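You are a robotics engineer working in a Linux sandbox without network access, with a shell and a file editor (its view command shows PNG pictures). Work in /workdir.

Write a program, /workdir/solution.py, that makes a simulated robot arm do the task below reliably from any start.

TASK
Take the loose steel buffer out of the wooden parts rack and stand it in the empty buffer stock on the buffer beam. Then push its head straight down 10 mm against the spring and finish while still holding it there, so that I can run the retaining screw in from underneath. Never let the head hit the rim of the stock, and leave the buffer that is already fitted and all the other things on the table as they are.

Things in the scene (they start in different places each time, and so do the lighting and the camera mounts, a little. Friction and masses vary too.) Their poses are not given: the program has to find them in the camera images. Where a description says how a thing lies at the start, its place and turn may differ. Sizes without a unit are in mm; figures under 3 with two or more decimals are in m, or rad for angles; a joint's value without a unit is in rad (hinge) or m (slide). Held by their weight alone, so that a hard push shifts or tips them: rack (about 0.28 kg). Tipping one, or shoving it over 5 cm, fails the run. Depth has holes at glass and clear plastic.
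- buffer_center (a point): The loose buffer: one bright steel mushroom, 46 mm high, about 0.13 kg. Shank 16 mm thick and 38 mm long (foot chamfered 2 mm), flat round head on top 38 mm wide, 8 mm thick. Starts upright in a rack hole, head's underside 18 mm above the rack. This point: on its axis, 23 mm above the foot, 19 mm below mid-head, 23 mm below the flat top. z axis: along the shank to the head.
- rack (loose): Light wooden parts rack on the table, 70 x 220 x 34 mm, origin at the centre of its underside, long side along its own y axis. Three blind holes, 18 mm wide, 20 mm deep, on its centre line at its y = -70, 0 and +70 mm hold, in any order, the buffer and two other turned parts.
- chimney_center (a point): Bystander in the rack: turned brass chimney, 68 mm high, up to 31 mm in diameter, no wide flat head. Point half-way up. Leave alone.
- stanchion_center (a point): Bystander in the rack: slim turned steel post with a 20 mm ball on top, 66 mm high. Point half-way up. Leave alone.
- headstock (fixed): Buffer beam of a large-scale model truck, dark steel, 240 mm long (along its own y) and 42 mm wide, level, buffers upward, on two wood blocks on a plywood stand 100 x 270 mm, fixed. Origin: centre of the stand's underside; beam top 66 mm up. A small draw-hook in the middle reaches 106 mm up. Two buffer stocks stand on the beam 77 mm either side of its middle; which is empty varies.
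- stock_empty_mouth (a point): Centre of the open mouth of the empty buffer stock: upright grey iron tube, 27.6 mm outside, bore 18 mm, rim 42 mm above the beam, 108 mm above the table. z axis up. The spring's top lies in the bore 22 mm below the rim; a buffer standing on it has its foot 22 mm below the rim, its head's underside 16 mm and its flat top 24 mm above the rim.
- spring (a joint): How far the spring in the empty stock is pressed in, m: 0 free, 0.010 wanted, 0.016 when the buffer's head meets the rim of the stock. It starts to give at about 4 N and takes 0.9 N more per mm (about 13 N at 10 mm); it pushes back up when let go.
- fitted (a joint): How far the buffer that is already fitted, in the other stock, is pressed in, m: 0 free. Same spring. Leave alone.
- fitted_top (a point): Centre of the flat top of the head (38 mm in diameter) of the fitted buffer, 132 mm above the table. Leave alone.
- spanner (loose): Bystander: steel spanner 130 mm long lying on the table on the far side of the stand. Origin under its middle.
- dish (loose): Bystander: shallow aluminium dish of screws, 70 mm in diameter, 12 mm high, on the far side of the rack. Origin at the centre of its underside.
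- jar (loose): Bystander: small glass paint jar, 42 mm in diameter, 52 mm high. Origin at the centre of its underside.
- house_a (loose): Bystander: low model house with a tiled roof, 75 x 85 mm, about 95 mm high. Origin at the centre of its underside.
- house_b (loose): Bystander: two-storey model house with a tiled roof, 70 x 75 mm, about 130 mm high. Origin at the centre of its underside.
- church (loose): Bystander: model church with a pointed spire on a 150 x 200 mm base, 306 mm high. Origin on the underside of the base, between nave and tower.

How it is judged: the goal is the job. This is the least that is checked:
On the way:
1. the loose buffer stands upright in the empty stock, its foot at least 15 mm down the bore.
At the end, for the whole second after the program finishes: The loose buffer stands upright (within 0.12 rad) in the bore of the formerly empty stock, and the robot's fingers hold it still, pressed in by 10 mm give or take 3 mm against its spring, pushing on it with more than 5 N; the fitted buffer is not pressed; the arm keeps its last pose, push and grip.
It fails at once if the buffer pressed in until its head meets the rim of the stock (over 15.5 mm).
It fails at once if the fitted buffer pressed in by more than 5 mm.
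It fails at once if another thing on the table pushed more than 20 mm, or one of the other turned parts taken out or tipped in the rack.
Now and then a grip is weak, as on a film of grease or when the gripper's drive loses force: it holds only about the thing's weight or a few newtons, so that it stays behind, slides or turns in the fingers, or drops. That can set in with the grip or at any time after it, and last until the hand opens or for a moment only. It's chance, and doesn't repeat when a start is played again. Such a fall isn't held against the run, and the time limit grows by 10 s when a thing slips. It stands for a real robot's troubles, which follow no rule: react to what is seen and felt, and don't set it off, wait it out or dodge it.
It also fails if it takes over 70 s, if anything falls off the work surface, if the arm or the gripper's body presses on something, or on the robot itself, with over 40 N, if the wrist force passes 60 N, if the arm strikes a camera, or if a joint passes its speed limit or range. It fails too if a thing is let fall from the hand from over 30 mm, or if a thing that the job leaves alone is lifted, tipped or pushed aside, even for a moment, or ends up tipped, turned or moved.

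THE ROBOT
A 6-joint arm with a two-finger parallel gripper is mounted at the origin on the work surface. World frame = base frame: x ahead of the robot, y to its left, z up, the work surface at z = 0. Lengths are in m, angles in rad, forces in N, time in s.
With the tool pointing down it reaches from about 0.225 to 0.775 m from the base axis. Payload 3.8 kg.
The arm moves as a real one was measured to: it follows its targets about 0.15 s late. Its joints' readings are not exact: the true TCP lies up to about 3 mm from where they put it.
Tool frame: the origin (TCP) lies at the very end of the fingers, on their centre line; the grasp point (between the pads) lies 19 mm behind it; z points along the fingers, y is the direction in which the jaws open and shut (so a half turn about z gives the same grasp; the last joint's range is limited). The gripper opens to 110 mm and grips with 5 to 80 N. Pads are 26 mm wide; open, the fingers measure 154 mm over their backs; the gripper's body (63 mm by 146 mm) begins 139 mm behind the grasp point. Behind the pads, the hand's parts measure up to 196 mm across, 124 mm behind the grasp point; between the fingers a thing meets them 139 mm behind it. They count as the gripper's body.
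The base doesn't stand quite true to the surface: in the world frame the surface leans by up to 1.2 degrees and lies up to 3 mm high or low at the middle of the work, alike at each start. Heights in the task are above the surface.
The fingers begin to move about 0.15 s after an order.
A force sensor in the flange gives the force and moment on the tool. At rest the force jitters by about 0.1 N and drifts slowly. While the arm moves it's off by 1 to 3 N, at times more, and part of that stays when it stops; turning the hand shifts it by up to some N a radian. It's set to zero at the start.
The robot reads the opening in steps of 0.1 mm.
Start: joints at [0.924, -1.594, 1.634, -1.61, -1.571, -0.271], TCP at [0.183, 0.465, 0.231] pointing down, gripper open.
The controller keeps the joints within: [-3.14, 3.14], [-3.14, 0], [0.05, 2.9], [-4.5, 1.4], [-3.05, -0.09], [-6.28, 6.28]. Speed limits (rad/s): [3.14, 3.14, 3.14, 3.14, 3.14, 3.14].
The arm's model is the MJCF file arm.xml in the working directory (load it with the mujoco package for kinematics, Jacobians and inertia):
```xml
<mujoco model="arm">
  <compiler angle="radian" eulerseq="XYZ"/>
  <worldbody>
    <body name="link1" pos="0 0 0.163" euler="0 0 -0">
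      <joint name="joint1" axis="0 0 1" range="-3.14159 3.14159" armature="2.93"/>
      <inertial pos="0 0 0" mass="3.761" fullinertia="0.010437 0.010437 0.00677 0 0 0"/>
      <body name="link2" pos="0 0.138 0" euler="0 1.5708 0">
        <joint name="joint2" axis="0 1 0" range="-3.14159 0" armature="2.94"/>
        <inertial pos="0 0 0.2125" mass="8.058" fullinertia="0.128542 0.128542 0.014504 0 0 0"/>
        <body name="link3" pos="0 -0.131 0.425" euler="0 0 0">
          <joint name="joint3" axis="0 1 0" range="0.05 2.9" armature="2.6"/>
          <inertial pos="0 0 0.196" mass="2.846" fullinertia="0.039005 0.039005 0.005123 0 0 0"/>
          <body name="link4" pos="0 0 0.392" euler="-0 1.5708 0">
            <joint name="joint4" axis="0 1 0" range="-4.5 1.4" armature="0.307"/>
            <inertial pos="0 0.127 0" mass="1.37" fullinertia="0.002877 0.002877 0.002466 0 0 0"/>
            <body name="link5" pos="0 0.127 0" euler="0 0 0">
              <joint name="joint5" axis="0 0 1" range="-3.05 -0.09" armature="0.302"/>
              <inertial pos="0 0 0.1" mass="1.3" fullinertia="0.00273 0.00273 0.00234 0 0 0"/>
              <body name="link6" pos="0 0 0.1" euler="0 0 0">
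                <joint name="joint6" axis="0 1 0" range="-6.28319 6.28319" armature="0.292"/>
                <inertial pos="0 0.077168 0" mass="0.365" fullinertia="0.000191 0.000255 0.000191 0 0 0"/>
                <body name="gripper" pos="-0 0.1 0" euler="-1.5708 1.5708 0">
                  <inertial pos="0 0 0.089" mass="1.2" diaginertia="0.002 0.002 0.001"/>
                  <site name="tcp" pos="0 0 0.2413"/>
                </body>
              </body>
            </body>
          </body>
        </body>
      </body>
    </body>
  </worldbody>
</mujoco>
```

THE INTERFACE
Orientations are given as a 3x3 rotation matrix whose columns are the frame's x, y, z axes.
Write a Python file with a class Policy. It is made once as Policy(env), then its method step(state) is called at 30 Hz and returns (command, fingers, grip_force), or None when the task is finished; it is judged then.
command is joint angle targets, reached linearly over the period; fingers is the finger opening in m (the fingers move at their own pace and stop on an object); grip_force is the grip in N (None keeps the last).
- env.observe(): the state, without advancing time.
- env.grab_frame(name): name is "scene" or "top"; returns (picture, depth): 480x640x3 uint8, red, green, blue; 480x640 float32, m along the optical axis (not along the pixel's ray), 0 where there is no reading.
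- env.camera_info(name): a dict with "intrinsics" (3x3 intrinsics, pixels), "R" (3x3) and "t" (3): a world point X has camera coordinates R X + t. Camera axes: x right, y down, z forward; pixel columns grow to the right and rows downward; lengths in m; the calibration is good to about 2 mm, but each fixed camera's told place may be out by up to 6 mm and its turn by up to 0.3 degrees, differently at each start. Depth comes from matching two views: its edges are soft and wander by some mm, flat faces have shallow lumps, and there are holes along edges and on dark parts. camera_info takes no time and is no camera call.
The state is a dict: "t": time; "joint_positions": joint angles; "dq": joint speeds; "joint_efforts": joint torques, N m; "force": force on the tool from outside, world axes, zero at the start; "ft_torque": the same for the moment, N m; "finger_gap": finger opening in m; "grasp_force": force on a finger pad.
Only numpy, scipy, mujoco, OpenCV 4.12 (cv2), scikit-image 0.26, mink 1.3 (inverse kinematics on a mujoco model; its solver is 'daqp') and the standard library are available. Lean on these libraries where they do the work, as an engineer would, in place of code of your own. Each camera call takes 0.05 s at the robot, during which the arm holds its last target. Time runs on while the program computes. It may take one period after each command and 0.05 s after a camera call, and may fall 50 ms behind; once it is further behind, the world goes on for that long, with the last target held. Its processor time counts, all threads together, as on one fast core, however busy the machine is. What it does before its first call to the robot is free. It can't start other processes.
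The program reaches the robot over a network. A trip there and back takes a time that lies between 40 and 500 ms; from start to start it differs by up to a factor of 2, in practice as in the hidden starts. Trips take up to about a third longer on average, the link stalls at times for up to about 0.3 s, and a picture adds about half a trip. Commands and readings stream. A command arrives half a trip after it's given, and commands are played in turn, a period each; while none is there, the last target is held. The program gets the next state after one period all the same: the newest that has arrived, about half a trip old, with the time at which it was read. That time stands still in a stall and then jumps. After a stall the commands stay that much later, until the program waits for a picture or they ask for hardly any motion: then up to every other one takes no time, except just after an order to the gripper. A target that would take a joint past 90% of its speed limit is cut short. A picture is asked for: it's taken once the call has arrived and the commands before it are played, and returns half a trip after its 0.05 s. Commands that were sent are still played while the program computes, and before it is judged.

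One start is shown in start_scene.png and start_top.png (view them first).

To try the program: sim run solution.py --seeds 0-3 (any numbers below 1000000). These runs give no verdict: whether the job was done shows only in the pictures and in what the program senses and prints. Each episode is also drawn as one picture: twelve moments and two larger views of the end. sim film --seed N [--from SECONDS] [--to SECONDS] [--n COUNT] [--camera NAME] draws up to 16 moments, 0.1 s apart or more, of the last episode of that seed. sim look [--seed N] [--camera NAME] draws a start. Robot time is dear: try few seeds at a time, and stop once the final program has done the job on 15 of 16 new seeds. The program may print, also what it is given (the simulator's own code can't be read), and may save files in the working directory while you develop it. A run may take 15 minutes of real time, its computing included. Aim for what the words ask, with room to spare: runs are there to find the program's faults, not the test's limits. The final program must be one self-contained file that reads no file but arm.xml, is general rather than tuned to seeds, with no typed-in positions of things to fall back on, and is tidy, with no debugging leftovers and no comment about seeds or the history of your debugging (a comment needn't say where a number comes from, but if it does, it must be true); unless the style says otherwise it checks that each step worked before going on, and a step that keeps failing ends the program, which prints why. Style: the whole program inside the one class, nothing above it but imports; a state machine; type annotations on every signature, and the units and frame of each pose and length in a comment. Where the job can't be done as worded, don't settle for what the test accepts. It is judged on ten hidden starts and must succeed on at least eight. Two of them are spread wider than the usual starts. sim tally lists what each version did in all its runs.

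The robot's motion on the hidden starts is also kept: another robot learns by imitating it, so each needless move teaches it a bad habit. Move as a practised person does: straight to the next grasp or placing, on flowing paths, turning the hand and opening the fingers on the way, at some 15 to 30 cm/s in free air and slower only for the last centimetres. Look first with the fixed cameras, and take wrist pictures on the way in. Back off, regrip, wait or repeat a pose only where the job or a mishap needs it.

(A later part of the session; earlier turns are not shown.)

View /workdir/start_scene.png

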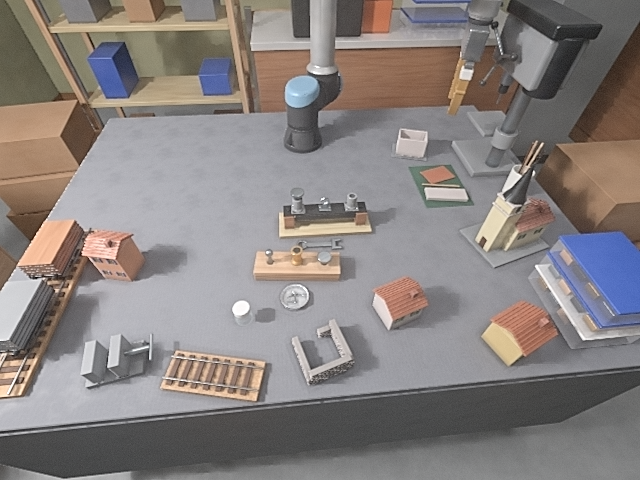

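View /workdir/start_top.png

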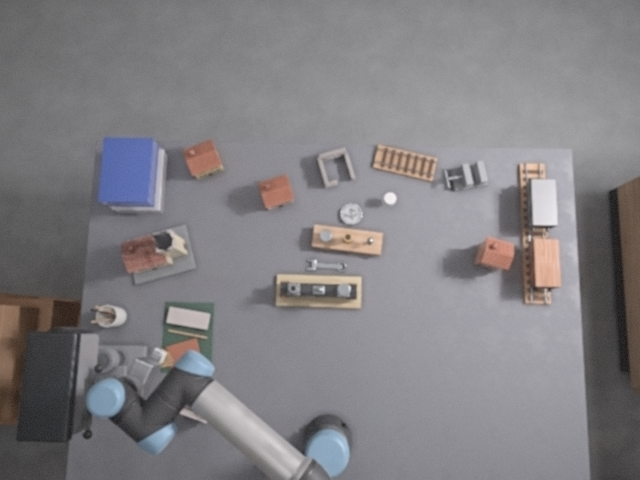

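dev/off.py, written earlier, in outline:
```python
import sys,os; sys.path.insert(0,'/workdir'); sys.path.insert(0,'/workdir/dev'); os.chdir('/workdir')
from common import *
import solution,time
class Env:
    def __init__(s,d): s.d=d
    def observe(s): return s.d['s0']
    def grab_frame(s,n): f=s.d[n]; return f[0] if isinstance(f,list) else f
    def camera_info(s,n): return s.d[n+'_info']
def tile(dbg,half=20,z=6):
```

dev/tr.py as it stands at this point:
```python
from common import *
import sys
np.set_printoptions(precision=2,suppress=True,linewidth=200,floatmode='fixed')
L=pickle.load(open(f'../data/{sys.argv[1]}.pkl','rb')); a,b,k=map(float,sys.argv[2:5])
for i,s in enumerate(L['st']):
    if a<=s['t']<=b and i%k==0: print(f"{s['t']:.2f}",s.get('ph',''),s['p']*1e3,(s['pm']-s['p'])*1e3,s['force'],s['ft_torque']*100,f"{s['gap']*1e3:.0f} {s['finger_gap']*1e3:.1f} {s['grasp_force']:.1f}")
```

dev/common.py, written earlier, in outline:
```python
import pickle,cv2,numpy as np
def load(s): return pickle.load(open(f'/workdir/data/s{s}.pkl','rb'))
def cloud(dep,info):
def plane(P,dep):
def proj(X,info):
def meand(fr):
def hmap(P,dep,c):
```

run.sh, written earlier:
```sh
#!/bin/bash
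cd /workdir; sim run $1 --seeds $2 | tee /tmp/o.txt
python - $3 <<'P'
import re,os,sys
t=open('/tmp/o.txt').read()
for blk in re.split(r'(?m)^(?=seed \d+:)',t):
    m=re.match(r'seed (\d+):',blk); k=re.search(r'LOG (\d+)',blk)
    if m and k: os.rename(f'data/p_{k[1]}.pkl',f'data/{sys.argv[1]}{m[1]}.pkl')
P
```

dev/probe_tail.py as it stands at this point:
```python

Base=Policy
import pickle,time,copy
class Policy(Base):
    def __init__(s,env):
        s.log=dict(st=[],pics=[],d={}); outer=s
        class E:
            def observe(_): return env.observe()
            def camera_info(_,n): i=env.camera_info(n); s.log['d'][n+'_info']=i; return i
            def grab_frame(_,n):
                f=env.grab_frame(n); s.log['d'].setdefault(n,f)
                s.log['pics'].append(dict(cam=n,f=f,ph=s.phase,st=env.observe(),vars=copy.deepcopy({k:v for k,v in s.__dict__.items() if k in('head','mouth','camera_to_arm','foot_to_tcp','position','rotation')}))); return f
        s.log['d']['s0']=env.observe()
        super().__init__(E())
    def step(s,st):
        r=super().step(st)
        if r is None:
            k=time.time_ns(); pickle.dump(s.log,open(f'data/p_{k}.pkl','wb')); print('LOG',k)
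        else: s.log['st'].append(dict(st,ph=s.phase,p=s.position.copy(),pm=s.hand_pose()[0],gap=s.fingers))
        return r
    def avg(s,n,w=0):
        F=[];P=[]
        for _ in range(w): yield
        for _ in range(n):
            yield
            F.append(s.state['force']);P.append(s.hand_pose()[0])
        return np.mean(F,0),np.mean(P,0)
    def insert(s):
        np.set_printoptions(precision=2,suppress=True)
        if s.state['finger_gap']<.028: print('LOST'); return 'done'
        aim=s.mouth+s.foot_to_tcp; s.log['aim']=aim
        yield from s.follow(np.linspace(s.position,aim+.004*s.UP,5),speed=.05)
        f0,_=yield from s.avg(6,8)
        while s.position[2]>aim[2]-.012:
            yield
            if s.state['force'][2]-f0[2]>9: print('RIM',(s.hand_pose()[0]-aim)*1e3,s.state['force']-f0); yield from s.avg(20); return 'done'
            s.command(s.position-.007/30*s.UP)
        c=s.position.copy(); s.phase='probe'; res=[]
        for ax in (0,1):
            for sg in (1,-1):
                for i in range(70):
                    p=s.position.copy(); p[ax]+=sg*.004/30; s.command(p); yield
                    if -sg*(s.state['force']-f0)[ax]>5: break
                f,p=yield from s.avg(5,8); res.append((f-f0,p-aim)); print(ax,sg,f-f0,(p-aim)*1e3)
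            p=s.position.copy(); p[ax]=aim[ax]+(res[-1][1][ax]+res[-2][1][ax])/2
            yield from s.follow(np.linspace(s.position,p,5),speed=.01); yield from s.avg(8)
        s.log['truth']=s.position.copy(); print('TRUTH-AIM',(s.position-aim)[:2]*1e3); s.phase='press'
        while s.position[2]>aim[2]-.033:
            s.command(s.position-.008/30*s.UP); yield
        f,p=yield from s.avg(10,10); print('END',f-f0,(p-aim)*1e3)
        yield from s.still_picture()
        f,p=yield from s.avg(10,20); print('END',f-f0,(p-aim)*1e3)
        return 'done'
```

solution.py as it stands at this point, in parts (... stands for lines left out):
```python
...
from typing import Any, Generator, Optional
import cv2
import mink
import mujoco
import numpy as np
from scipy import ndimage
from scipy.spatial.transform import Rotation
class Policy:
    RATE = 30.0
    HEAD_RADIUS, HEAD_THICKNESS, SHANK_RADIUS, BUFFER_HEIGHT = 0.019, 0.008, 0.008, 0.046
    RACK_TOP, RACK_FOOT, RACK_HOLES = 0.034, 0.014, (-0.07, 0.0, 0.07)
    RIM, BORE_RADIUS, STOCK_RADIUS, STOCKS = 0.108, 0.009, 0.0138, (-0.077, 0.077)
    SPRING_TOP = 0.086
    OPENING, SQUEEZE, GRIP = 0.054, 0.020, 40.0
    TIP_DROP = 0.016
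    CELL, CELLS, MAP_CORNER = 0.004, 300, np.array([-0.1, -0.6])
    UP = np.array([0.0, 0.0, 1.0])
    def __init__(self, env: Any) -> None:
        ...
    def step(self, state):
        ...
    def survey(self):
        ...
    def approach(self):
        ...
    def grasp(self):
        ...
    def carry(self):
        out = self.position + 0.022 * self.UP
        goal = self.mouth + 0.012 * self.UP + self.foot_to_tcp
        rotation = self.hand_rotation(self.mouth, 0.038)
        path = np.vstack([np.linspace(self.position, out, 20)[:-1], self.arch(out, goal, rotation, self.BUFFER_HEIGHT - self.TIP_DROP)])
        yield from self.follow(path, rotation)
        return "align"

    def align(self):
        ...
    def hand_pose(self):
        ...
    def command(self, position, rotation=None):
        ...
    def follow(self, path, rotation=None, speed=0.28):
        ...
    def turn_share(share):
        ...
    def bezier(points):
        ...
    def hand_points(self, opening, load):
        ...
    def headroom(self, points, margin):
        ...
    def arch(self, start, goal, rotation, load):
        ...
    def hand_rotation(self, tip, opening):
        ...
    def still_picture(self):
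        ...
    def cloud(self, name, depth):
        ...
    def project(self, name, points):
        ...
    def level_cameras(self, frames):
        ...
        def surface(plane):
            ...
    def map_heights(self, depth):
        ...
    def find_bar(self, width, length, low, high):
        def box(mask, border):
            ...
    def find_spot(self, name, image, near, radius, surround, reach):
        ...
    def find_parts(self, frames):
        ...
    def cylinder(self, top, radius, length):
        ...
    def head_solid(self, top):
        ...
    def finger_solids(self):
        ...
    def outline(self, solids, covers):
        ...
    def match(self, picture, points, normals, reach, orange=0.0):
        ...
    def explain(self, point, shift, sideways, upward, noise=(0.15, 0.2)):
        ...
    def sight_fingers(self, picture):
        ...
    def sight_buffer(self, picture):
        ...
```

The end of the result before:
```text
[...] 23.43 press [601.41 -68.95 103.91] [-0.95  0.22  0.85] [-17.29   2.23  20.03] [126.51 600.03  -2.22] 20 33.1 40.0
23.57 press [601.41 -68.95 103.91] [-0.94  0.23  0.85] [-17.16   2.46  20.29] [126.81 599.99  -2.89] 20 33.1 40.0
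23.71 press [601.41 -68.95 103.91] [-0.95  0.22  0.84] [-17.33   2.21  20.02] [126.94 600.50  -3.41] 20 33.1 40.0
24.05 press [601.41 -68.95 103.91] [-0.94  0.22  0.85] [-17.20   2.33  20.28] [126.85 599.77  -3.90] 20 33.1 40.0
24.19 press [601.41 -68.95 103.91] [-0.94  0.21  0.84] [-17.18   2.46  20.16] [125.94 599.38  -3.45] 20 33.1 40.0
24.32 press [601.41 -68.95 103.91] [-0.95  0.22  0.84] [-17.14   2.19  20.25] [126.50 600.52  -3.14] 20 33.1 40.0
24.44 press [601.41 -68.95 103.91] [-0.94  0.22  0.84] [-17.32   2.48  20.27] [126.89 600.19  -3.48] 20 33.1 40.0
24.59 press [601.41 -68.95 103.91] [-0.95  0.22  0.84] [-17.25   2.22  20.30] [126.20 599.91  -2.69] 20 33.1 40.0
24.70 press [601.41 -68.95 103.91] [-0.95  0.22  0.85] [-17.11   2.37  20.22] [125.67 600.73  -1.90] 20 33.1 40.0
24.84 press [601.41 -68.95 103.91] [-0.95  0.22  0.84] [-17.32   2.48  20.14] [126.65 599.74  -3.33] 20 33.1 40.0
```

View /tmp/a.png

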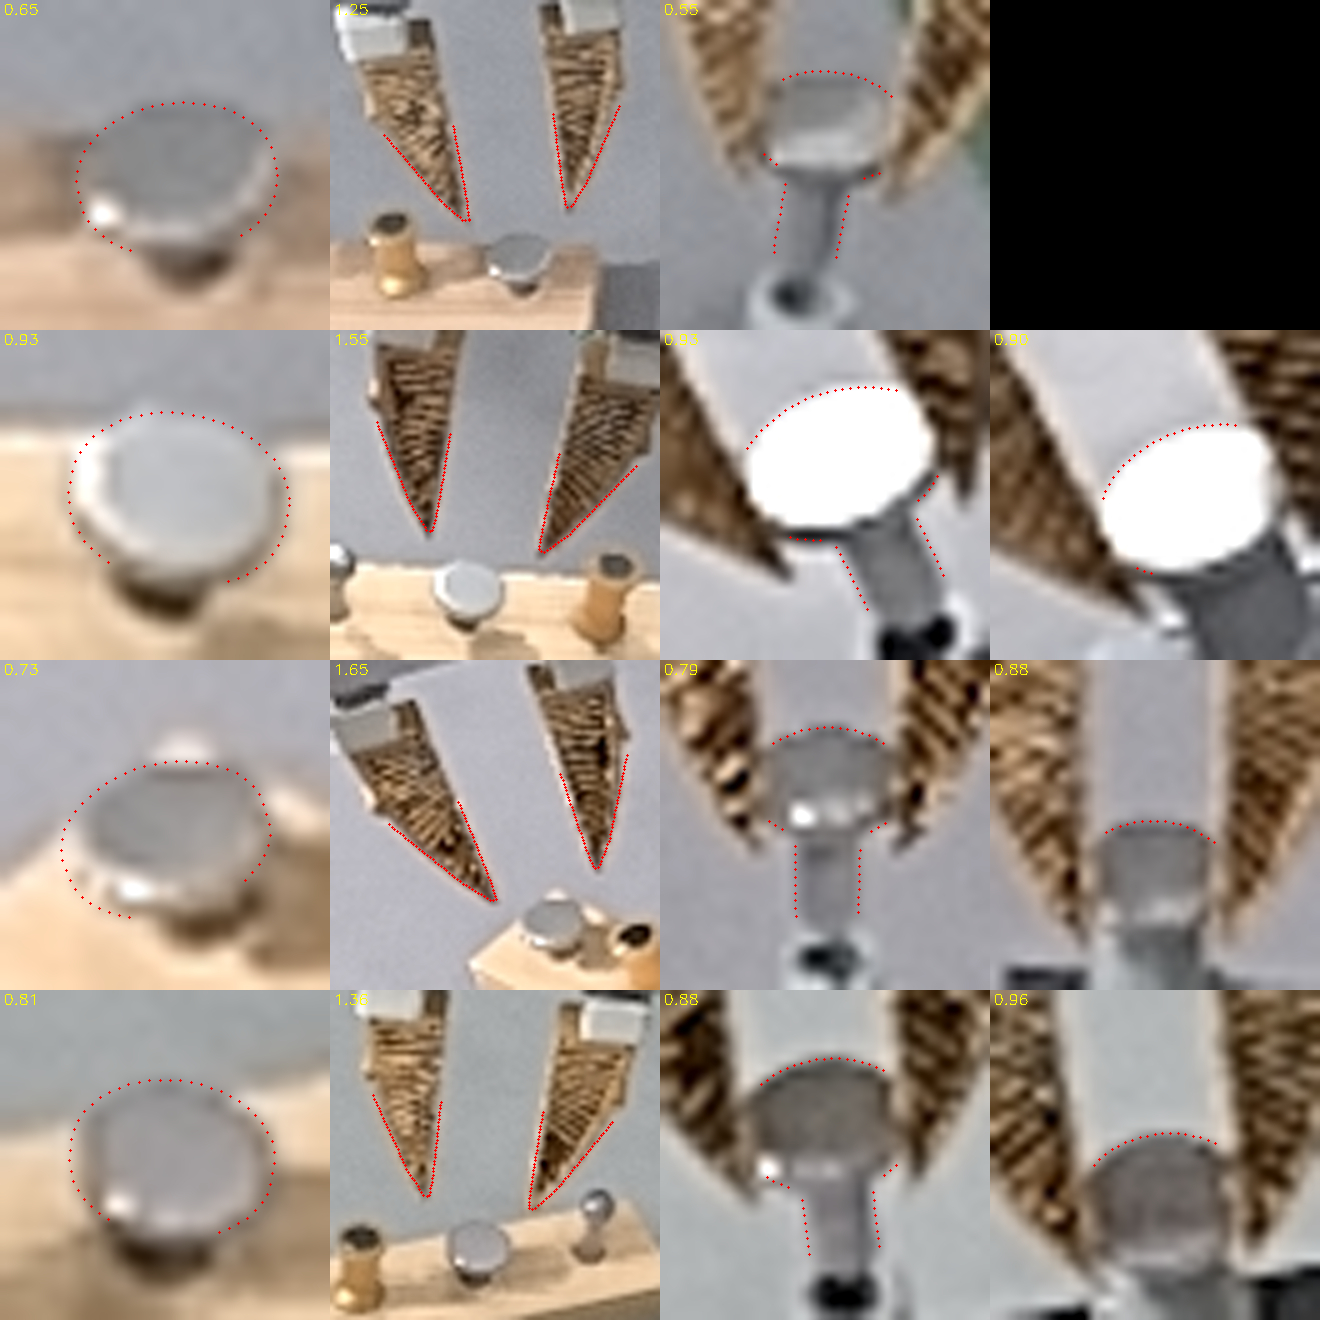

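```bash
cd /workdir; cat > dev/h2.py <<'E'
from off import *
Ps=[]
for s in range(14):
    d=load(s); P=solution.Policy(Env(d)); P.step(P.state); P.im=d['scene'][0][0]; P.d=d; Ps.append(P)
def ol(P,r,L,ri):
    a=P.outline([P.cylinder(P.mouth,r,L+.004)],[P.cylinder(P.mouth-L*P.UP,r,.02)[32:]*1,P.cylinder(P.mouth-(L+.004)*P.UP,r*1.01,.02)])
    b=P.outline([P.cylinder(P.mouth,ri,0)],[])
    c=P.outline([P.cylinder(P.mouth,r,0)],[])
    return a,b,c
T=[]
for r in (.013,.0138,.0145):
  for mode in ('a','b','c','ab','bc','abc'):
    F=[];S=[]
    for P in Ps:
        o=dict(zip('abc',ol(P,r,.03,.009))); pts=np.vstack([o[k][0] for k in mode]);ns=np.vstack([o[k][1] for k in mode])
        sh,sc=P.match(P.im,pts,ns,1.2); F.append(P.explain(P.mouth,sh,.1,0)*1e3);S.append(sc)
        if r==.0138 and mode=='abc': T.append(tile((P.im,pts,sh,sc),11,11))
    F=np.array(F); print(r,mode,np.mean(S).round(3),F.mean(0),F.std(0),F[:,0],F[:,1])
sheet(T,7)
E
python dev/h2.py
```

View /tmp/a.png

```text
0.013 a 0.641 [ 4.2 -0.3  0. ] [1.3 1.7 0. ] [ 4.8 -0.1  4.8  4.   4.8  5.3  4.1  4.1  5.8  4.3  3.5  4.8  4.3  4.5] [-2.4 -0.4 -1.8 -0.8 -1.2  1.  -3.  -1.   1.2  2.1 -1.9 -0.9  1.5  2.9]
0.013 b 0.951 [ 0.3 -0.1  0. ] [0.3 0.2 0. ] [ 0.   0.5  0.6  0.   0.   0.   0.6 -0.1  0.8  0.6  0.   0.7  0.6  0.6] [ 0.   0.  -0.6  0.   0.   0.  -0.2 -0.4 -0.2  0.   0.  -0.1 -0.  -0. ]
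0.013 c 0.694 [ 3.1 -0.5  0. ] [1.3 1.4 0. ] [ 3.4 -0.1  4.2  3.5  3.2  3.4  3.7  3.5  4.5  3.1  0.   4.1  2.9  3.6] [-1.5 -0.4 -1.2 -0.3 -2.2  3.  -2.  -0.9 -1.9  1.7  0.  -0.9 -1.   0.8]
0.013 ab 0.709 [1.1 0.1 0. ] [2.3 0.8 0. ] [-0.6 -0.1 -0.8  4.1 -0.6  5.3 -0.1 -0.8  5.   4.2 -0.6  0.6  0.  -0.1] [ 0.7 -0.4 -0.3 -0.4  0.6  1.  -0.4 -0.7  1.4  1.7 -0.3 -0.5  0.  -0.4]
0.013 bc 0.749 [1.6 0.  0. ] [1.6 1.  0. ] [ 0.7 -0.1  4.2  1.1  0.   4.1  2.7  0.5  3.   3.7  0.   1.3 -0.   0.6] [-0.2 -0.4 -0.7 -0.5  0.   3.  -0.3 -0.5 -0.9  1.7  0.  -0.6 -0.4 -0. ]
0.013 abc 0.685 [ 2.2 -0.1  0. ] [2.3 1.  0. ] [-0.6 -0.1  4.9  4.1  0.1  4.6  3.  -0.1  5.8  3.7  0.   4.8  0.   0.5] [ 0.7 -0.4 -1.3 -0.4  0.5  1.1 -2.2 -0.4  1.2  1.7  0.  -0.9  0.  -0.4]
0.0138 a 0.605 [ 3.9 -0.2  0. ] [1.6 1.6 0. ] [-0.6  1.   4.9  4.2  5.   5.4  4.1  4.1  5.5  4.4  3.3  4.8  4.3  4.1] [ 1.1 -0.3 -1.3  0.5 -0.3  1.5 -3.5 -1.  -0.2  2.5 -3.1 -0.5  1.5  0.8]
0.0138 b 0.951 [ 0.3 -0.1  0. ] [0.3 0.2 0. ] [ 0.   0.5  0.6  0.   0.   0.   0.6 -0.1  0.8  0.6  0.   0.7  0.6  0.6] [ 0.   0.  -0.6  0.   0.   0.  -0.2 -0.4 -0.2  0.   0.  -0.1 -0.  -0. ]
0.0138 c 0.642 [1.6 0.1 0. ] [1.6 1.6 0. ] [ 0.   0.5  0.   3.3  0.1  3.4  4.2 -0.1  3.6  2.2  0.5  3.1  0.6  0.6] [ 0.   0.   0.  -1.2  0.5  3.  -2.6 -0.4 -2.1  2.9 -0.1  2.  -0.  -0. ]
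0.0138 ab 0.698 [1.7 0.3 0. ] [1.9 0.6 0. ] [ 0.1  1.   0.   4.3  0.1  5.3  0.7 -0.1  4.9  4.2  0.5  1.4  0.5  1.1] [ 0.5 -0.3  0.   0.9  0.5  1.   0.3 -0.4  1.   1.7 -0.1  0.3 -0.4 -0. ]
0.0138 bc 0.742 [0.9 0.2 0. ] [1.3 1.1 0. ] [ 0.   0.5  0.  -0.1  0.   4.1  0.6 -0.1  3.   2.1  0.   1.3  0.6  0.6] [ 0.   0.   0.  -0.4  0.   3.  -0.2 -0.4 -0.9  2.5  0.  -0.6 -0.  -0. ]
0.0138 abc 0.667 [1.5 0.5 0. ] [1.7 0.9 0. ] [ 0.1  1.   0.   3.3  0.1  3.9  0.7 -0.1  5.6  3.2  0.5  1.4  0.5  1.1] [ 0.5  0.1  0.   1.8  0.5  1.6  0.3 -0.4  0.3  2.5 -0.1 -0.1 -0.4 -0. ]
0.0145 a 0.564 [ 3.8 -0.2  0. ] [1.5 1.4 0. ] [0.2 2.  4.9 4.4 5.  5.  4.7 4.2 5.4 4.4 3.2 4.9 1.1 4. ] [ 0.9 -0.2 -1.3  1.7 -0.3 -1.3  0.1 -0.2 -0.7  2.5 -3.5 -0.  -0.5 -0. ]
0.0145 b 0.951 [ 0.3 -0.1  0. ] [0.3 0.2 0. ] [ 0.   0.5  0.6  0.   0.   0.   0.6 -0.1  0.8  0.6  0.   0.7  0.6  0.6] [ 0.   0.  -0.6  0.   0.   0.  -0.2 -0.4 -0.2  0.   0.  -0.1 -0.  -0. ]
0.0145 c 0.583 [1.4 0.1 0. ] [1.7 1.5 0. ] [ 0.1  1.9  0.   0.4  0.1  3.3  5.1 -0.3  3.4 -0.4  0.   3.2  0.6  1.6] [ 0.5 -0.6  0.  -0.9  0.5  2.1  1.9 -1.2 -3.5  0.8  0.   2.9 -0.  -0.4]
0.0145 ab 0.673 [1.9 0.3 0. ] [1.9 0.6 0. ] [0.1 1.5 0.  4.4 0.1 5.1 0.7 0.6 5.6 4.2 0.6 1.4 1.2 1.7] [ 0.5 -0.3  0.   1.3  0.5 -0.4  0.3 -0.1  0.3  1.7  0.3  0.3 -0.  -0. ]
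0.0145 bc 0.709 [1.  0.3 0. ] [1.4 0.8 0. ] [ 0.1  1.4  0.   0.5  0.   4.   0.6 -0.1  4.2  0.1  0.   1.4  0.6  1.1] [ 0.5 -0.6  0.  -0.5  0.   2.5 -0.2 -0.4  1.2  0.8  0.   0.3 -0.  -0. ]
0.0145 abc 0.632 [1.5 0.2 0. ] [1.6 0.7 0. ] [0.1 1.4 0.  0.7 0.1 4.2 0.7 0.6 4.8 4.3 0.6 1.4 0.6 1.1] [ 0.5 -0.6  0.   0.4  0.5 -1.3  0.3 -0.1  0.5  2.1  0.3  0.3 -0.  -0. ]
```

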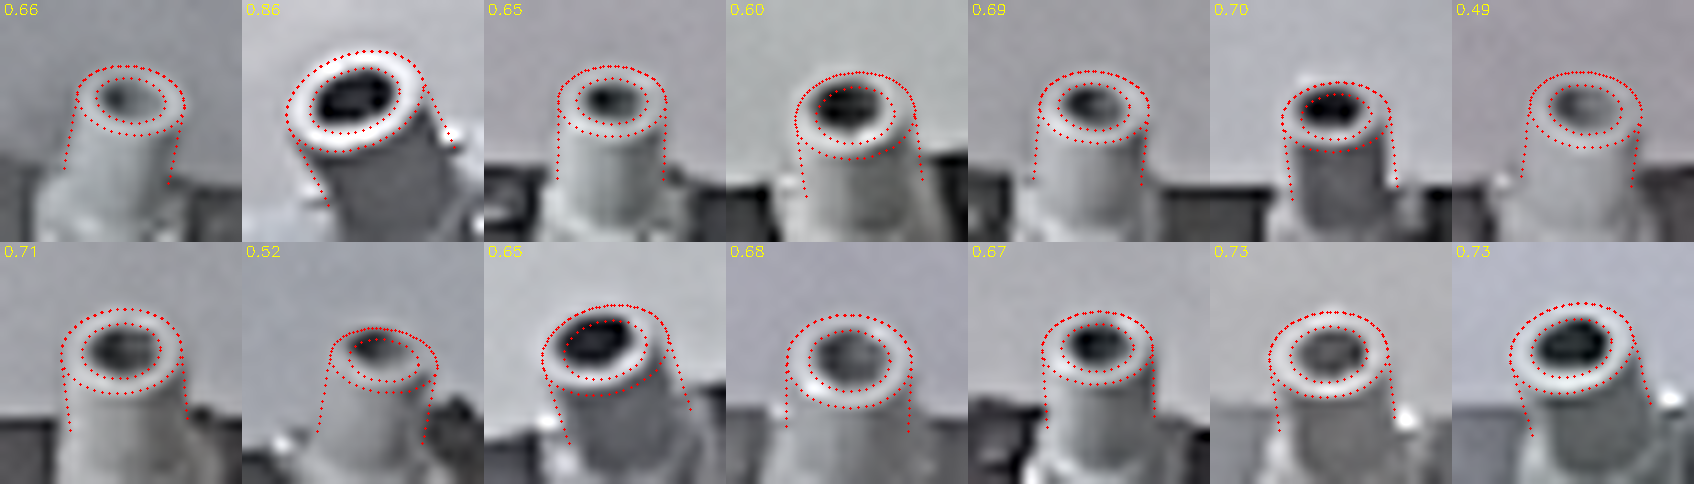

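```bash
cd /workdir/dev; python tr.py q0 8.2 10 2; python tr.py q0 0 8.2 4; python - <<'E'
from common import *
np.set_printoptions(precision=1,suppress=True,linewidth=200)
for n in ('q1','q2','q3'):
    L=pickle.load(open(f'../data/{n}.pkl','rb')); S=[s for s in L['st'] if s['ph'] in('insert','probe')]; t0=np.mean([s['ft_torque'] for s in S[22:28]],0)
    print(n)
    for s in S[28:130:4]: tq=s['ft_torque']-t0; print((s['pm']-L['aim'])*1e3,np.array([-tq[1],tq[0]])/.36,end=' | ')
E
```

```text
8.26 insert [471.39 245.58 140.96] [-0.09 -0.03 -0.02] [  7.39 -10.55  -0.66] [-33.98 -23.79  12.42] 20 33.2 40.0
8.32 insert [471.39 245.58 140.96] [-0.08 -0.02 -0.06] [  7.07 -10.37  -0.64] [-34.27 -22.46  11.64] 20 33.2 40.0
8.37 insert [471.39 245.58 140.73] [-0.07 -0.02  0.16] [  7.02 -10.68  -0.79] [-35.13 -22.36  11.30] 20 33.2 40.0
8.45 insert [471.39 245.58 140.26] [-0.07 -0.02  0.61] [  7.07 -10.41  -0.39] [-35.02 -22.20  12.95] 20 33.2 40.0
8.52 insert [471.39 245.58 139.80] [-0.06 -0.02  1.08] [  6.88 -10.64  -0.85] [-34.85 -23.02  11.63] 20 33.2 40.0
8.58 insert [471.39 245.58 139.33] [-0.05 -0.01  1.49] [  7.00 -10.35  -0.65] [-35.33 -22.24  11.93] 20 33.2 40.0
8.66 insert [471.39 245.58 138.86] [-0.06 -0.01  1.68] [  6.84 -10.86  -0.95] [-35.64 -21.98  12.10] 20 33.2 40.0
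8.72 insert [471.39 245.58 138.40] [-0.06 -0.02  1.86] [  7.01 -10.74  -0.44] [-34.86 -22.54  12.40] 20 33.2 40.0
8.78 insert [471.39 245.58 137.93] [-0.06 -0.02  1.99] [  7.57 -10.69  -0.84] [-35.09 -23.97  12.15] 20 33.2 40.0
8.85 insert [471.39 245.58 137.46] [-0.07 -0.02  1.97] [  6.93 -10.44  -0.92] [-35.03 -23.10  12.23] 20 33.2 40.0
8.90 insert [471.39 245.58 137.00] [-0.07 -0.02  2.09] [  6.82 -10.63  -0.94] [-35.21 -22.57  11.75] 20 33.2 40.0
8.98 insert [471.39 245.58 136.53] [-0.07 -0.02  1.98] [  6.68 -10.89  -0.43] [-35.64 -22.36  11.34] 20 33.2 40.0
9.05 insert [471.39 245.58 136.06] [-0.07 -0.02  1.99] [  6.54 -11.11  -0.91] [-36.34 -21.29  11.08] 20 33.2 40.0
9.11 insert [471.39 245.58 135.60] [-0.07 -0.01  2.04] [  6.45 -11.02  -0.82] [-35.78 -22.14  12.26] 20 33.2 40.0
9.18 insert [471.39 245.58 135.13] [-0.07 -0.01  1.99] [  6.65 -10.85  -0.61] [-36.20 -21.80  11.22] 20 33.2 40.0
9.25 insert [471.39 245.58 134.66] [-0.06 -0.02  1.99] [  6.66 -10.78  -0.48] [-35.14 -20.81  11.08] 20 33.2 40.0
9.32 insert [471.39 245.58 134.20] [-0.03 -0.00  2.05] [  6.26 -10.83   2.93] [-40.92  -2.41  10.96] 20 33.2 40.0
9.38 insert [471.39 245.58 133.73] [0.13 0.01 2.35] [  5.85 -11.06   6.58] [-57.09  21.46  10.74] 20 33.2 40.0
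9.44 insert [471.39 245.58 133.73] [0.28 0.03 2.18] [  4.59 -11.45  10.81] [-72.00  48.97  10.70] 20 33.2 40.0
9.45 insert [471.39 245.58 133.73] [0.30 0.03 2.16] [  4.71 -11.57  10.88] [-75.10  51.66  10.19] 20 33.2 40.0
9.57 insert [471.39 245.58 133.73] [0.60 0.05 1.84] [  3.62 -12.23  17.79] [-99.39  92.81   8.98] 20 33.2 40.0
9.65 insert [471.39 245.58 133.73] [0.75 0.05 1.71] [  3.03 -12.89  20.82] [-112.31  109.10    9.38] 20 33.2 40.0
9.72 insert [471.39 245.58 133.73] [0.82 0.06 1.67] [  2.77 -12.84  21.32] [-115.98  114.01    8.18] 20 33.2 40.0
9.78 insert [471.39 245.58 133.73] [0.85 0.06 1.65] [  2.77 -12.97  21.57] [-119.05  116.23    8.67] 20 33.2 40.0
9.84 insert [471.39 245.58 133.73] [0.85 0.05 1.64] [  2.85 -12.98  21.82] [-115.02  117.06    8.11] 20 33.2 40.0
9.90 insert [471.39 245.58 133.73] [0.85 0.06 1.63] [  2.71 -12.71  21.68] [-116.79  117.68    9.23] 20 33.2 40.0
9.97 insert [471.39 245.58 133.73] [0.86 0.06 1.64] [  2.60 -12.99  21.57] [-116.63  117.95    8.13] 20 33.2 40.0
0.00 approach [184.42 462.88 236.61] [-0.01  0.02  0.00] [0.00 0.00 0.00] [-0.00 -0.06  0.03] 54 110.5 0.0
0.80 approach [185.53 460.72 236.21] [-1.11  2.19  0.42] [-0.18  0.09  0.32] [0.42 0.06 0.01] 54 110.5 0.0
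0.92 approach [191.37 449.24 234.02] [-6.90 13.60  2.58] [0.07 0.21 0.03] [0.92 0.50 0.20] 54 110.5 0.0
1.07 approach [203.73 424.95 229.34] [-18.19  35.72   6.83] [-0.43  1.38  0.17] [12.65  6.61  0.57] 54 66.5 0.0
1.20 approach [219.85 393.28 223.12] [-29.58  58.26  11.32] [-0.08  2.29 -0.29] [21.74  8.59  0.05] 54 54.8 0.0
1.33 approach [236.51 360.55 216.58] [-35.62  70.57  13.99] [-1.69  1.43 -0.16] [14.50  7.14 -0.25] 54 54.1 0.0
1.45 approach [253.17 327.83 209.94] [-39.22  78.12  15.82] [-0.34 -0.34 -0.12] [5.43 3.26 0.57] 54 54.1 0.0
1.60 approach [269.81 295.14 203.17] [-37.43  74.92  15.50] [ 0.41  1.53 -0.11] [ 2.83 -0.08  0.44] 54 53.9 0.0
1.72 approach [286.44 262.46 196.29] [-39.51  79.10  16.62] [ 1.44  1.53 -0.39] [ 0.82 -2.48  0.56] 54 53.9 0.0
1.88 approach [303.06 229.81 189.26] [-36.36  72.98  15.63] [ 1.95 -0.18 -0.18] [ 0.01 -5.60  2.04] 54 53.9 0.0
2.00 approach [319.67 197.18 182.08] [-37.39  75.01  16.34] [ 2.26 -0.68 -0.03] [-0.74 -6.05  1.73] 54 53.9 0.0
2.13 approach [336.26 164.59 174.73] [-37.37  75.01  16.67] [ 2.91 -0.73  0.37] [ -2.82 -10.02   2.91] 54 53.9 0.0
2.27 approach [352.84 132.03 167.17] [-37.34  75.01  17.08] [ 3.63 -1.18  0.71] [ -5.40 -10.65   2.43] 54 53.9 0.0
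2.38 approach [369.39  99.52 159.36] [-39.37  79.04  18.50] [ 4.06 -2.80 -0.88] [ -6.72 -14.65   3.26] 54 53.9 0.0
2.53 approach [385.90  67.07 151.24] [-37.26  74.92  18.18] [ 3.04 -3.52  0.43] [-10.63 -15.79   5.05] 54 53.9 0.0
2.67 approach [402.38  34.71 142.70] [-37.19  74.80  19.02] [ 5.84 -3.84 -0.43] [-12.42 -17.30   5.25] 54 53.9 0.0
2.78 approach [418.79   2.47 133.57] [-39.17  78.65  21.13] [ 7.60 -4.58 -1.73] [-15.01 -19.86   6.27] 54 53.9 0.0
2.93 approach [435.07 -29.52 123.52] [-36.93  74.21  21.78] [ 7.04 -4.77  0.18] [-16.69 -21.92   7.32] 54 53.9 0.0
3.07 approach [450.06 -58.96 112.46] [-35.52  71.38  23.91] [ 6.86 -5.52  0.22] [-19.19 -22.46   7.63] 54 53.9 0.0
3.21 approach [459.98 -78.44 102.07] [-28.17  56.86  23.90] [ 6.48 -7.15 -0.09] [-22.89 -23.67   7.57] 54 53.9 0.0
3.33 approach [462.94 -84.27  95.21] [-17.91  36.41  21.37] [ 8.02 -7.97 -0.34] [-31.06 -26.41   8.70] 54 53.9 0.0
3.47 approach [463.03 -84.44  94.00] [-6.26 12.81 11.32] [ 6.88 -6.97 -0.03] [-38.04 -29.30   7.47] 54 53.9 0.0
3.60 grasp [463.03 -84.44  94.00] [-1.52  2.86  3.50] [ 6.68 -7.05 -1.24] [-32.54 -27.28   8.14] 54 53.9 0.0
3.97 grasp [463.16 -84.64  93.25] [-0.15  0.22  0.77] [ 6.72 -6.53 -0.26] [-21.11 -20.93   8.56] 54 53.9 0.0
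4.09 grasp [464.16 -86.16  85.59] [-1.12  1.72  8.40] [ 6.67 -6.24 -0.09] [-20.81 -19.73   8.22] 54 53.9 0.0
4.22 grasp [464.85 -87.22  70.68] [-1.49  2.39 22.03] [ 7.10 -6.65  0.73] [-18.92 -20.91   7.63] 54 53.9 0.0
4.37 grasp [464.96 -87.39  55.18] [-0.64  1.20 29.49] [ 6.25 -6.57  0.05] [-22.85 -20.69   7.55] 54 53.9 0.0
4.49 grasp [464.97 -87.40  44.93] [-0.12  0.34 27.47] [ 7.11 -6.22  0.29] [-24.01 -23.13   7.79] 54 53.9 0.0
4.63 grasp [464.97 -87.40  43.11] [ 0.01  0.04 13.98] [ 7.07 -6.32 -0.39] [-22.21 -20.46   7.35] 54 53.9 0.0
4.76 grasp [464.97 -87.40  43.11] [-0.13  0.07  4.33] [ 6.95 -7.00 -0.83] [-22.08 -21.98   8.53] 20 53.9 0.0
4.86 grasp [464.97 -87.40  43.11] [-0.11  0.05  1.24] [ 6.89 -6.90 -0.52] [-23.01 -21.41   8.03] 20 53.9 0.0
5.02 grasp [464.97 -87.40  43.11] [-0.02  0.05  0.14] [ 6.88 -8.30  0.31] [-86.78 -24.90   8.45] 20 34.3 16.8
5.15 carry [464.97 -87.40  44.33] [ 0.08 -0.05 -1.11] [ 6.50 -6.47  1.53] [-19.10 -16.46   7.38] 20 33.2 40.0
5.29 carry [464.97 -87.40  53.93] [  0.09  -0.04 -10.68] [ 6.61 -6.62  1.39] [-22.06 -17.70   7.75] 20 33.2 40.0
5.42 carry [464.99 -86.14  77.96] [ -0.18  -1.18 -33.58] [ 6.73 -6.78 -1.92] [-22.90 -22.56   8.27] 20 33.2 40.0
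5.57 carry [465.23 -70.91 108.67] [ -0.56 -16.32 -55.18] [ 6.48 -7.19 -2.36] [-22.23 -21.99   8.37] 20 33.2 40.0
5.69 carry [465.69 -42.44 132.15] [ -0.78 -43.20 -58.96] [ 7.07 -7.93 -1.44] [-43.11 -20.51   7.64] 20 33.2 40.0
5.83 carry [466.22  -8.98 148.05] [ -0.59 -64.33 -46.66] [ 7.36 -9.06 -0.74] [-45.29 -21.74   8.03] 20 33.2 40.0
5.94 carry [466.78  26.45 158.96] [ -0.57 -78.34 -35.65] [ 8.13 -8.08 -0.31] [-37.47 -23.15   8.14] 20 33.2 40.0
6.10 carry [467.36  62.80 166.29] [ -0.53 -77.09 -21.70] [ 7.46 -7.38 -0.19] [-28.77 -22.45   9.33] 20 33.2 40.0
6.22 carry [467.95  99.61 170.80] [ -0.64 -81.26 -14.87] [  6.06 -10.07  -0.73] [-30.76 -21.52   9.17] 20 33.2 40.0
6.36 carry [468.54 136.65 172.75] [ -0.69 -82.28  -8.57] [ 7.05 -9.77 -0.91] [-32.18 -23.57  10.51] 20 33.2 40.0
6.49 carry [469.13 173.73 172.03] [ -0.71 -82.74  -2.59] [ 5.96 -9.83 -1.98] [-33.11 -22.50  10.97] 20 33.2 40.0
6.62 carry [469.70 209.34 167.91] [ -0.69 -81.44   4.12] [  6.45 -10.37  -0.64] [-33.81 -22.08  10.60] 20 33.2 40.0
6.76 carry [470.12 235.61 160.07] [ -0.52 -70.72  11.86] [  6.49 -10.92  -0.53] [-33.22 -20.60  10.86] 20 33.2 40.0
6.90 carry [470.27 244.98 151.53] [ -0.13 -42.55  16.72] [  6.36 -10.43   1.32] [-22.77 -22.21  11.48] 20 33.2 40.0
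7.03 carry [470.27 245.42 149.14] [  0.03 -17.31  12.49] [  7.17 -10.13  -1.14] [-11.32 -23.99  12.69] 20 33.2 40.0
7.14 align [470.27 245.42 149.11] [-0.12 -4.87  5.36] [ 6.81 -9.24 -0.49] [-14.49 -22.23  11.98] 20 33.2 40.0
7.50 insert [470.31 245.42 148.88] [-0.11 -0.06  0.18] [  7.32 -11.25  -1.15] [-35.41 -23.81  12.12] 20 33.2 40.0
7.64 insert [470.83 245.50 145.04] [-0.62 -0.10  3.99] [  7.45 -10.90  -1.17] [-36.22 -24.59  12.01] 20 33.2 40.0
7.78 insert [471.36 245.58 141.20] [-1.04 -0.16  7.25] [  7.52 -10.53  -1.56] [-34.29 -23.67  12.36] 20 33.2 40.0
7.91 insert [471.39 245.58 140.96] [-0.69 -0.12  5.14] [  7.25 -10.27  -0.51] [-34.72 -25.03  12.13] 20 33.2 40.0
8.05 insert [471.39 245.58 140.96] [-0.30 -0.06  1.29] [  7.22 -10.18  -1.44] [-34.32 -24.07  12.50] 20 33.2 40.0
8.18 insert [471.39 245.58 140.96] [-0.13 -0.04  0.13] [  7.20 -10.55  -0.85] [-34.54 -23.26  11.44] 20 33.2 40.0
q1
[-0.1  0.1  3.8] [-0. -0.] | [-0.1  0.1  3.8] [-0. -0.] | [-0.1  0.   3.5] [ 0. -0.] | [-0.1  0.1  2.9] [ 0. -0.] | [-0.1  0.1  1.8] [0. 0.] | [-0.1  0.1  0.9] [0. 0.] | [-0.1  0.1  0.2] [0.1 0. ] | [-0.1  0.1 -0.8] [0.1 0. ] | [-0.1  0.1 -1.7] [0.1 0. ] | [-0.1  0.1 -2.7] [0.1 0. ] | [-0.1  0.1 -3.6] [0.1 0. ] | [-0.1  0.1 -4.4] [0.1 0. ] | [-0.1  0.1 -5.4] [0.1 0.1] | [-0.1  0.1 -6.4] [0.1 0.1] | [-0.1  0.1 -7.3] [0.2 0.1] | [-0.1  0.1 -8.3] [0.1 0. ] | [-0.1  0.1 -8.9] [0.2 0.1] | [ -0.1   0.1 -10.1] [0.2 0.1] | [ -0.1   0.1 -11.1] [0.2 0.1] | [  0.1   0.1 -11.9] [0.1 0.1] | [  0.4   0.1 -12.2] [-0.  0.] | [  0.9   0.1 -12.3] [-0.  0.] | [  1.4   0.1 -12.3] [-0. -0.] | [  2.    0.1 -12.3] [-0.  0.] | [  2.5   0.1 -12.3] [-0.3  0.1] | [  2.9   0.1 -12.3] [-1.3  0.6] | q2
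[-0.1  0.   3.9] [0. 0.] | [-0.1  0.   3.9] [-0. -0.] | [-0.1  0.   3.7] [-0.  0.] | [-0.1  0.   3.6] [-0.  0.] | [-0.1  0.   2.2] [0. 0.] | [-0.1  0.   1.5] [ 0. -0.] | [-0.1  0.   0.7] [-0.  0.] | [-0.1  0.  -0.3] [-0. -0.] | [-0.1  0.  -1.2] [-0. -0.] | [-0.1  0.  -2.1] [-0.5  0.1] | [-0.2  0.  -3.1] [-1.   0.2] | [-0.2  0.  -4. ] [-1.   0.2] | [-0.2  0.  -5. ] [-1.1  0.2] | [-0.2  0.  -5.8] [-1.1  0.2] | [-0.2  0.1 -6.8] [-1.2  0.3] | [-0.3  0.1 -7.8] [-1.2  0.3] | [-0.3  0.1 -8.8] [-1.2  0.4] | [-0.3  0.1 -9.7] [-1.3  0.4] | [ -0.3   0.1 -10.4] [-1.4  0.4] | [ -0.3   0.1 -11.4] [-1.4  0.4] | [ -0.    0.1 -12.2] [-1.8  0.5] | [  0.4   0.1 -12.3] [-2.4  0.5] | [  0.8   0.1 -12.4] [-2.8  0.4] | [  1.3   0.1 -12.4] [-3.3  0.2] | [  1.8   0.  -12.4] [-3.8 -0.1] | [  2.3   0.  -12.4] [-4.1 -0.3] | q3
[-0.1  0.   3.8] [ 0. -0.] | [-0.1  0.   3.8] [-0. -0.] | [-0.1  0.   3.5] [ 0. -0.] | [-0.1  0.   2.6] [-0. -0.] | [-0.1  0.   1.8] [-0.  0.] | [-0.1  0.   0.8] [-0.  0.] | [-0.1  0.  -0.1] [-0.  0.] | [-0.1  0.  -1. ] [ 0. -0.] | [-0.1  0.  -2. ] [0. 0.] | [-0.1  0.  -2.8] [-0.  0.] | [-0.1  0.  -3.8] [0. 0.] | [-0.1  0.  -4.8] [0. 0.] | [-0.1  0.  -5.7] [-0.  0.] | [-0.1  0.  -6.7] [-0.  0.] | [-0.1  0.  -7.6] [-0.  0.] | [-0.1  0.  -8.5] [-0.1  0. ] | [-0.1  0.  -9.4] [-0.  0.] | [ -0.1   0.  -10.4] [-0.1  0.1] | [ -0.1   0.1 -11.3] [-0.1  0.1] | [  0.1   0.1 -12.1] [-0.3  0.3] | [  0.5   0.1 -12.3] [-0.8  0.6] | [  0.9   0.2 -12.3] [-1.3  0.9] | [  1.4   0.2 -12.4] [-1.7  1.2] | [  1.9   0.3 -12.4] [-2.2  1.5] | [  2.4   0.3 -12.4] [-2.5  1.6] | [  2.8   0.3 -12.4] [-2.8  1.7] |
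```

```bash
cd /workdir; sed -i 's/self.mouth + 0.012 \* self.UP + self.foot_to_tcp/self.mouth + 0.026 * self.UP + self.foot_to_tcp/' solution.py; python - <<'E'
s=open('dev/probe_tail.py').read()
s=s[:s.index('    def avg(')]
open('dev/log_tail.py','w').write(s)
s+='''    def avg(s,n,w=0):
        F=[];P=[]
        for _ in range(w): yield
        for _ in range(n):
            yield
            F.append(np.r_[s.state['force'],s.state['ft_torque']]);P.append(s.hand_pose()[0])
        return np.mean(F,0),np.mean(P,0)
    def feel(s):
        t=s.state['ft_torque']-s.f0[3:]
        return np.array([-t[1]/.36,t[0]/.36,0]),s.state['force'][2]-s.f0[2]
    def insert(s):
        np.set_printoptions(precision=2,suppress=True)
        if s.state['finger_gap']<.028: print('LOST'); return 'done'
        aim=s.mouth+s.foot_to_tcp; s.log['aim']=aim
        yield from s.follow(np.linspace(s.position,aim+.003*s.UP,5),speed=.08)
        s.f0,_=yield from s.avg(6,10)
        for off in ((0,0),(-3.5,0),(3.5,0),(0,3),(0,-3),(-6,0),(6,0)):
            if any(off):
                yield from s.follow(np.linspace(s.position,np.r_[s.position[:2],aim[2]+.002],5),speed=.05)
                yield from s.follow(np.linspace(s.position,aim+np.r_[off,2]*1e-3,5),speed=.05); yield from s.avg(6)
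            n=0
            while s.position[2]>aim[2]-.008 and n<30:
                yield
                side,fz=s.feel(); n+=fz>4
                s.command(s.position+(np.clip(side*.0004,-.004,.004)-.007*np.clip(1-(fz-1.5)/5,0,1)*s.UP)/30)
            print('try',off,n,(s.hand_pose()[0]-aim)*1e3,s.feel())
            if n<30: break
        else: return 'done'
        s.phase='probe'; yield from s.avg(8); tr=s.position.copy()
        for ax in (0,1):
            res=[]
            for sg in (1,-1):
                for i in range(70):
                    p=s.position.copy(); p[ax]+=sg*.003/30; s.command(p); yield
                    if -sg*s.feel()[0][ax]>.3: break
                res.append(s.hand_pose()[0][ax])
            p=s.position.copy(); p[ax]=tr[ax]=np.mean(res); print(ax,(np.array(res)-aim[ax])*1e3)
            yield from s.follow(np.linspace(s.position,p,5),speed=.01); yield from s.avg(6)
        s.log['truth']=tr; print('TRUTH-AIM',(tr-aim)[:2]*1e3); s.phase='press'; zc=None
        while s.position[2]>aim[2]-.0325:
            side,fz=s.feel()
            if zc is None and fz>2.5: zc=s.hand_pose()[0][2]-aim[2]; s.log['zc']=zc
            s.command(s.position+(np.clip(side*.0004,-.004,.004)-.012*s.UP)/30); yield
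        f,p=yield from s.avg(10,10); print('END',zc,f-s.f0,(p-aim)*1e3)
        yield from s.still_picture()
        return 'done'
'''
open('dev/probe_tail.py','w').write(s)
E
cat solution.py dev/probe_tail.py > dev/probe.py; dev/run.sh dev/probe.py 4-11 r | grep -v -e LOG -e drawn
```

```text
seed 4: ran (19.98 s, 0.25 s of it while the program computed)
  peaks (forces smoothed over 0.04 s; joint_speed as a share of its limit): {'wrist_N': 10.63, 'joint_speed': 0.3}
  printed:
    fingers [ 0.16666667 -2.        ] 1.1190896105410448 [-3.63827325  0.57743608  1.32418061]
    buffer [-1.          0.16666667] 0.8201866149902344 [-0.01590669 -2.67314692 -0.11620078]
    try (0, 0) 0 [-0.23  0.35 -6.08] (array([-0.55,  1.43,  0.  ]), np.float64(0.3310864531916792))
    0 [-0.31 -1.03]
    1 [2.83 0.7 ]
    TRUTH-AIM [-0.67  1.77]
    END -0.02287432474944545 [-1.22 -0.32 11.76 -0.25  0.49 -0.01] [ -0.3    1.61 -31.75]
seed 5: ran (21.19 s, 0.35 s of it while the program computed)
  peaks (forces smoothed over 0.04 s; joint_speed as a share of its limit): {'wrist_N': 12.52, 'joint_speed': 0.52}
  printed:
    fingers [-0.5        -1.33333333] 1.4747042800440933 [-2.7661532  -0.55432929  0.93791049]
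    buffer [0.33333333 0.        ] 0.8878344272045379 [ 0.10232005  0.87529019 -0.01534538]
    try (0, 0) 0 [ 0.15  0.22 -5.43] (array([0.78, 0.52, 0.  ]), np.float64(0.17693604650677774))
    0 [3.19 0.67]
    1 [ 1.78 -0.4 ]
    TRUTH-AIM [1.93 0.69]
    END -0.020183374002900406 [-1.4   1.31 14.38  0.44  0.36  0.01] [  2.4    0.74 -31.76]
seed 6: ran (21.92 s, 0.27 s of it while the program computed)
  peaks (forces smoothed over 0.04 s; joint_speed as a share of its limit): {'wrist_N': 12.31, 'joint_speed': 0.35}
  printed:
    fingers [-1.5 -3. ] 1.277923347414002 [-5.80887419 -3.17028098  2.88068698]
    buffer [ 1.16666667 -0.66666667] 0.6192949735201322 [-1.30411281  3.42389096  0.33799418]
    try (0, 0) 0 [ 0.02  0.47 -5.08] (array([0.33, 1.88, 0.  ]), np.float64(0.582195189219836))
    0 [ 1.11 -0.19]
    1 [2.87 0.62]
    TRUTH-AIM [0.46 1.75]
    END -0.021516544542299204 [-1.59  0.09 13.73 -0.21  0.54  0.01] [  0.86   1.62 -31.48]
seed 7: ran (20.64 s, 0.37 s of it while the program computed)
  peaks (forces smoothed over 0.04 s; joint_speed as a share of its limit): {'wrist_N': 11.5, 'joint_speed': 0.53}
  printed:
    fingers [ 0.         -2.33333333] 1.1590051923479352 [-4.03283951  1.26309959  1.91080752]
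    buffer [ 0.  -0.5] 0.8264040361370957 [-1.39546265  0.22535844  0.18618461]
    try (0, 0) 0 [-0.1   0.04 -5.54] (array([-0.09,  0.05,  0.  ]), np.float64(0.39035122098094865))
    0 [ 0.19 -2.03]
    1 [ 1.73 -0.53]
    TRUTH-AIM [-0.92  0.6 ]
    END -0.021936461641929264 [-1.59  1.03 12.78  0.24  0.4   0.  ] [ -0.44   0.61 -31.57]
seed 8: ran (20.68 s, 0.31 s of it while the program computed)
  peaks (forces smoothed over 0.04 s; joint_speed as a share of its limit): {'wrist_N': 12.35, 'joint_speed': 0.33}
  printed:
    fingers [-1.         -0.66666667] 1.2457758779744155 [-1.30682876 -2.48090001  0.83179444]
    buffer [-0.33333333  0.5       ] 0.7011362471670475 [ 1.371919   -1.30349794 -0.30655018]
    try (0, 0) 0 [ 0.06  0.41 -6.14] (array([0.37, 1.27, 0.  ]), np.float64(0.46605669922722015))
    0 [1.24 0.04]
    1 [2.58 0.61]
    TRUTH-AIM [0.64 1.59]
    END -0.022756299676048947 [-2.39 -0.75 12.96 -0.38  0.74 -0.01] [  0.95   1.46 -31.61]
seed 9: ran (26.62 s, 0.28 s of it while the program computed)
  peaks (forces smoothed over 0.04 s; joint_speed as a share of its limit): {'wrist_N': 19.12, 'joint_speed': 0.67}
  printed:
    fingers [-1.66666667  0.16666667] 1.4751583365506904 [-1.03629452 -4.50598978 -0.55954551]
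    buffer [-2.33333333  2.        ] 0.465503724416097 [ 4.87705308 -5.23575908 -0.4465325 ]
    try (0, 0) 30 [ 0.14  0.23 -0.05] (array([-1.2 ,  0.65,  0.  ]), np.float64(14.725201537565779))
    try (-3.5, 0) 30 [-3.63  0.22 -0.62] (array([-1.83,  0.68,  0.  ]), np.float64(14.557754757898948))
    try (3.5, 0) 30 [ 4.09  0.3  -0.08] (array([-0.58,  1.02,  0.  ]), np.float64(16.814834476513234))
    try (0, 3) 30 [ 0.21  3.2  -0.02] (array([-1.08,  0.64,  0.  ]), np.float64(14.854875330253922))
    try (0, -3) 30 [ 0.12 -2.75 -0.09] (array([-1.3 ,  0.76,  0.  ]), np.float64(14.855330141692363))
    try (-6, 0) 30 [-6.09  0.39 -1.56] (array([-1.96,  0.82,  0.  ]), np.float64(17.853293007745567))
    try (6, 0) 30 [ 6.68  0.33 -0.07] (array([-0.06,  0.93,  0.  ]), np.float64(15.01600731210698))
seed 10: ran (20.79 s, 0.33 s of it while the program computed)
  peaks (forces smoothed over 0.04 s; joint_speed as a share of its limit): {'wrist_N': 10.06, 'joint_speed': 0.33}
  printed:
    fingers [ 1.         -0.83333333] 1.4226387365540463 [-1.43543479  2.55088969  0.37865685]
    buffer [-1.16666667 -0.33333333] 0.7781929016113281 [-1.35769611 -2.47064486  0.09011201]
    try (0, 0) 0 [-0.19  0.03 -5.86] (array([-0.5 ,  0.18,  0.  ]), np.float64(0.934251896927832))
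    0 [-0.2  -2.94]
    1 [ 1.78 -0.55]
    TRUTH-AIM [-1.57  0.62]
    END -0.023411691011986452 [-1.69  0.01 11.96 -0.07  0.46  0.01] [ -1.17   0.48 -31.51]
seed 11: ran (21.55 s, 0.26 s of it while the program computed)
  peaks (forces smoothed over 0.04 s; joint_speed as a share of its limit): {'wrist_N': 12.02, 'joint_speed': 0.33}
  printed:
    fingers [ 0.33333333 -2.        ] 1.6799135561342593 [-3.69049197  0.96936213  1.81492741]
    buffer [-1.33333333 -0.16666667] 0.7064734564887153 [-0.92109617 -3.3803586   0.10272778]
    try (0, 0) 0 [-0.11  0.1  -5.81] (array([-0.16,  0.27,  0.  ]), np.float64(0.23000474998621478))
    0 [ 0.1  -1.02]
    1 [2.49 0.06]
    TRUTH-AIM [-0.46  1.27]
    END -0.021827601511037034 [-1.1   0.9  12.79  0.2   0.44  0.  ] [ -0.02   1.25 -31.59]
8 run
```

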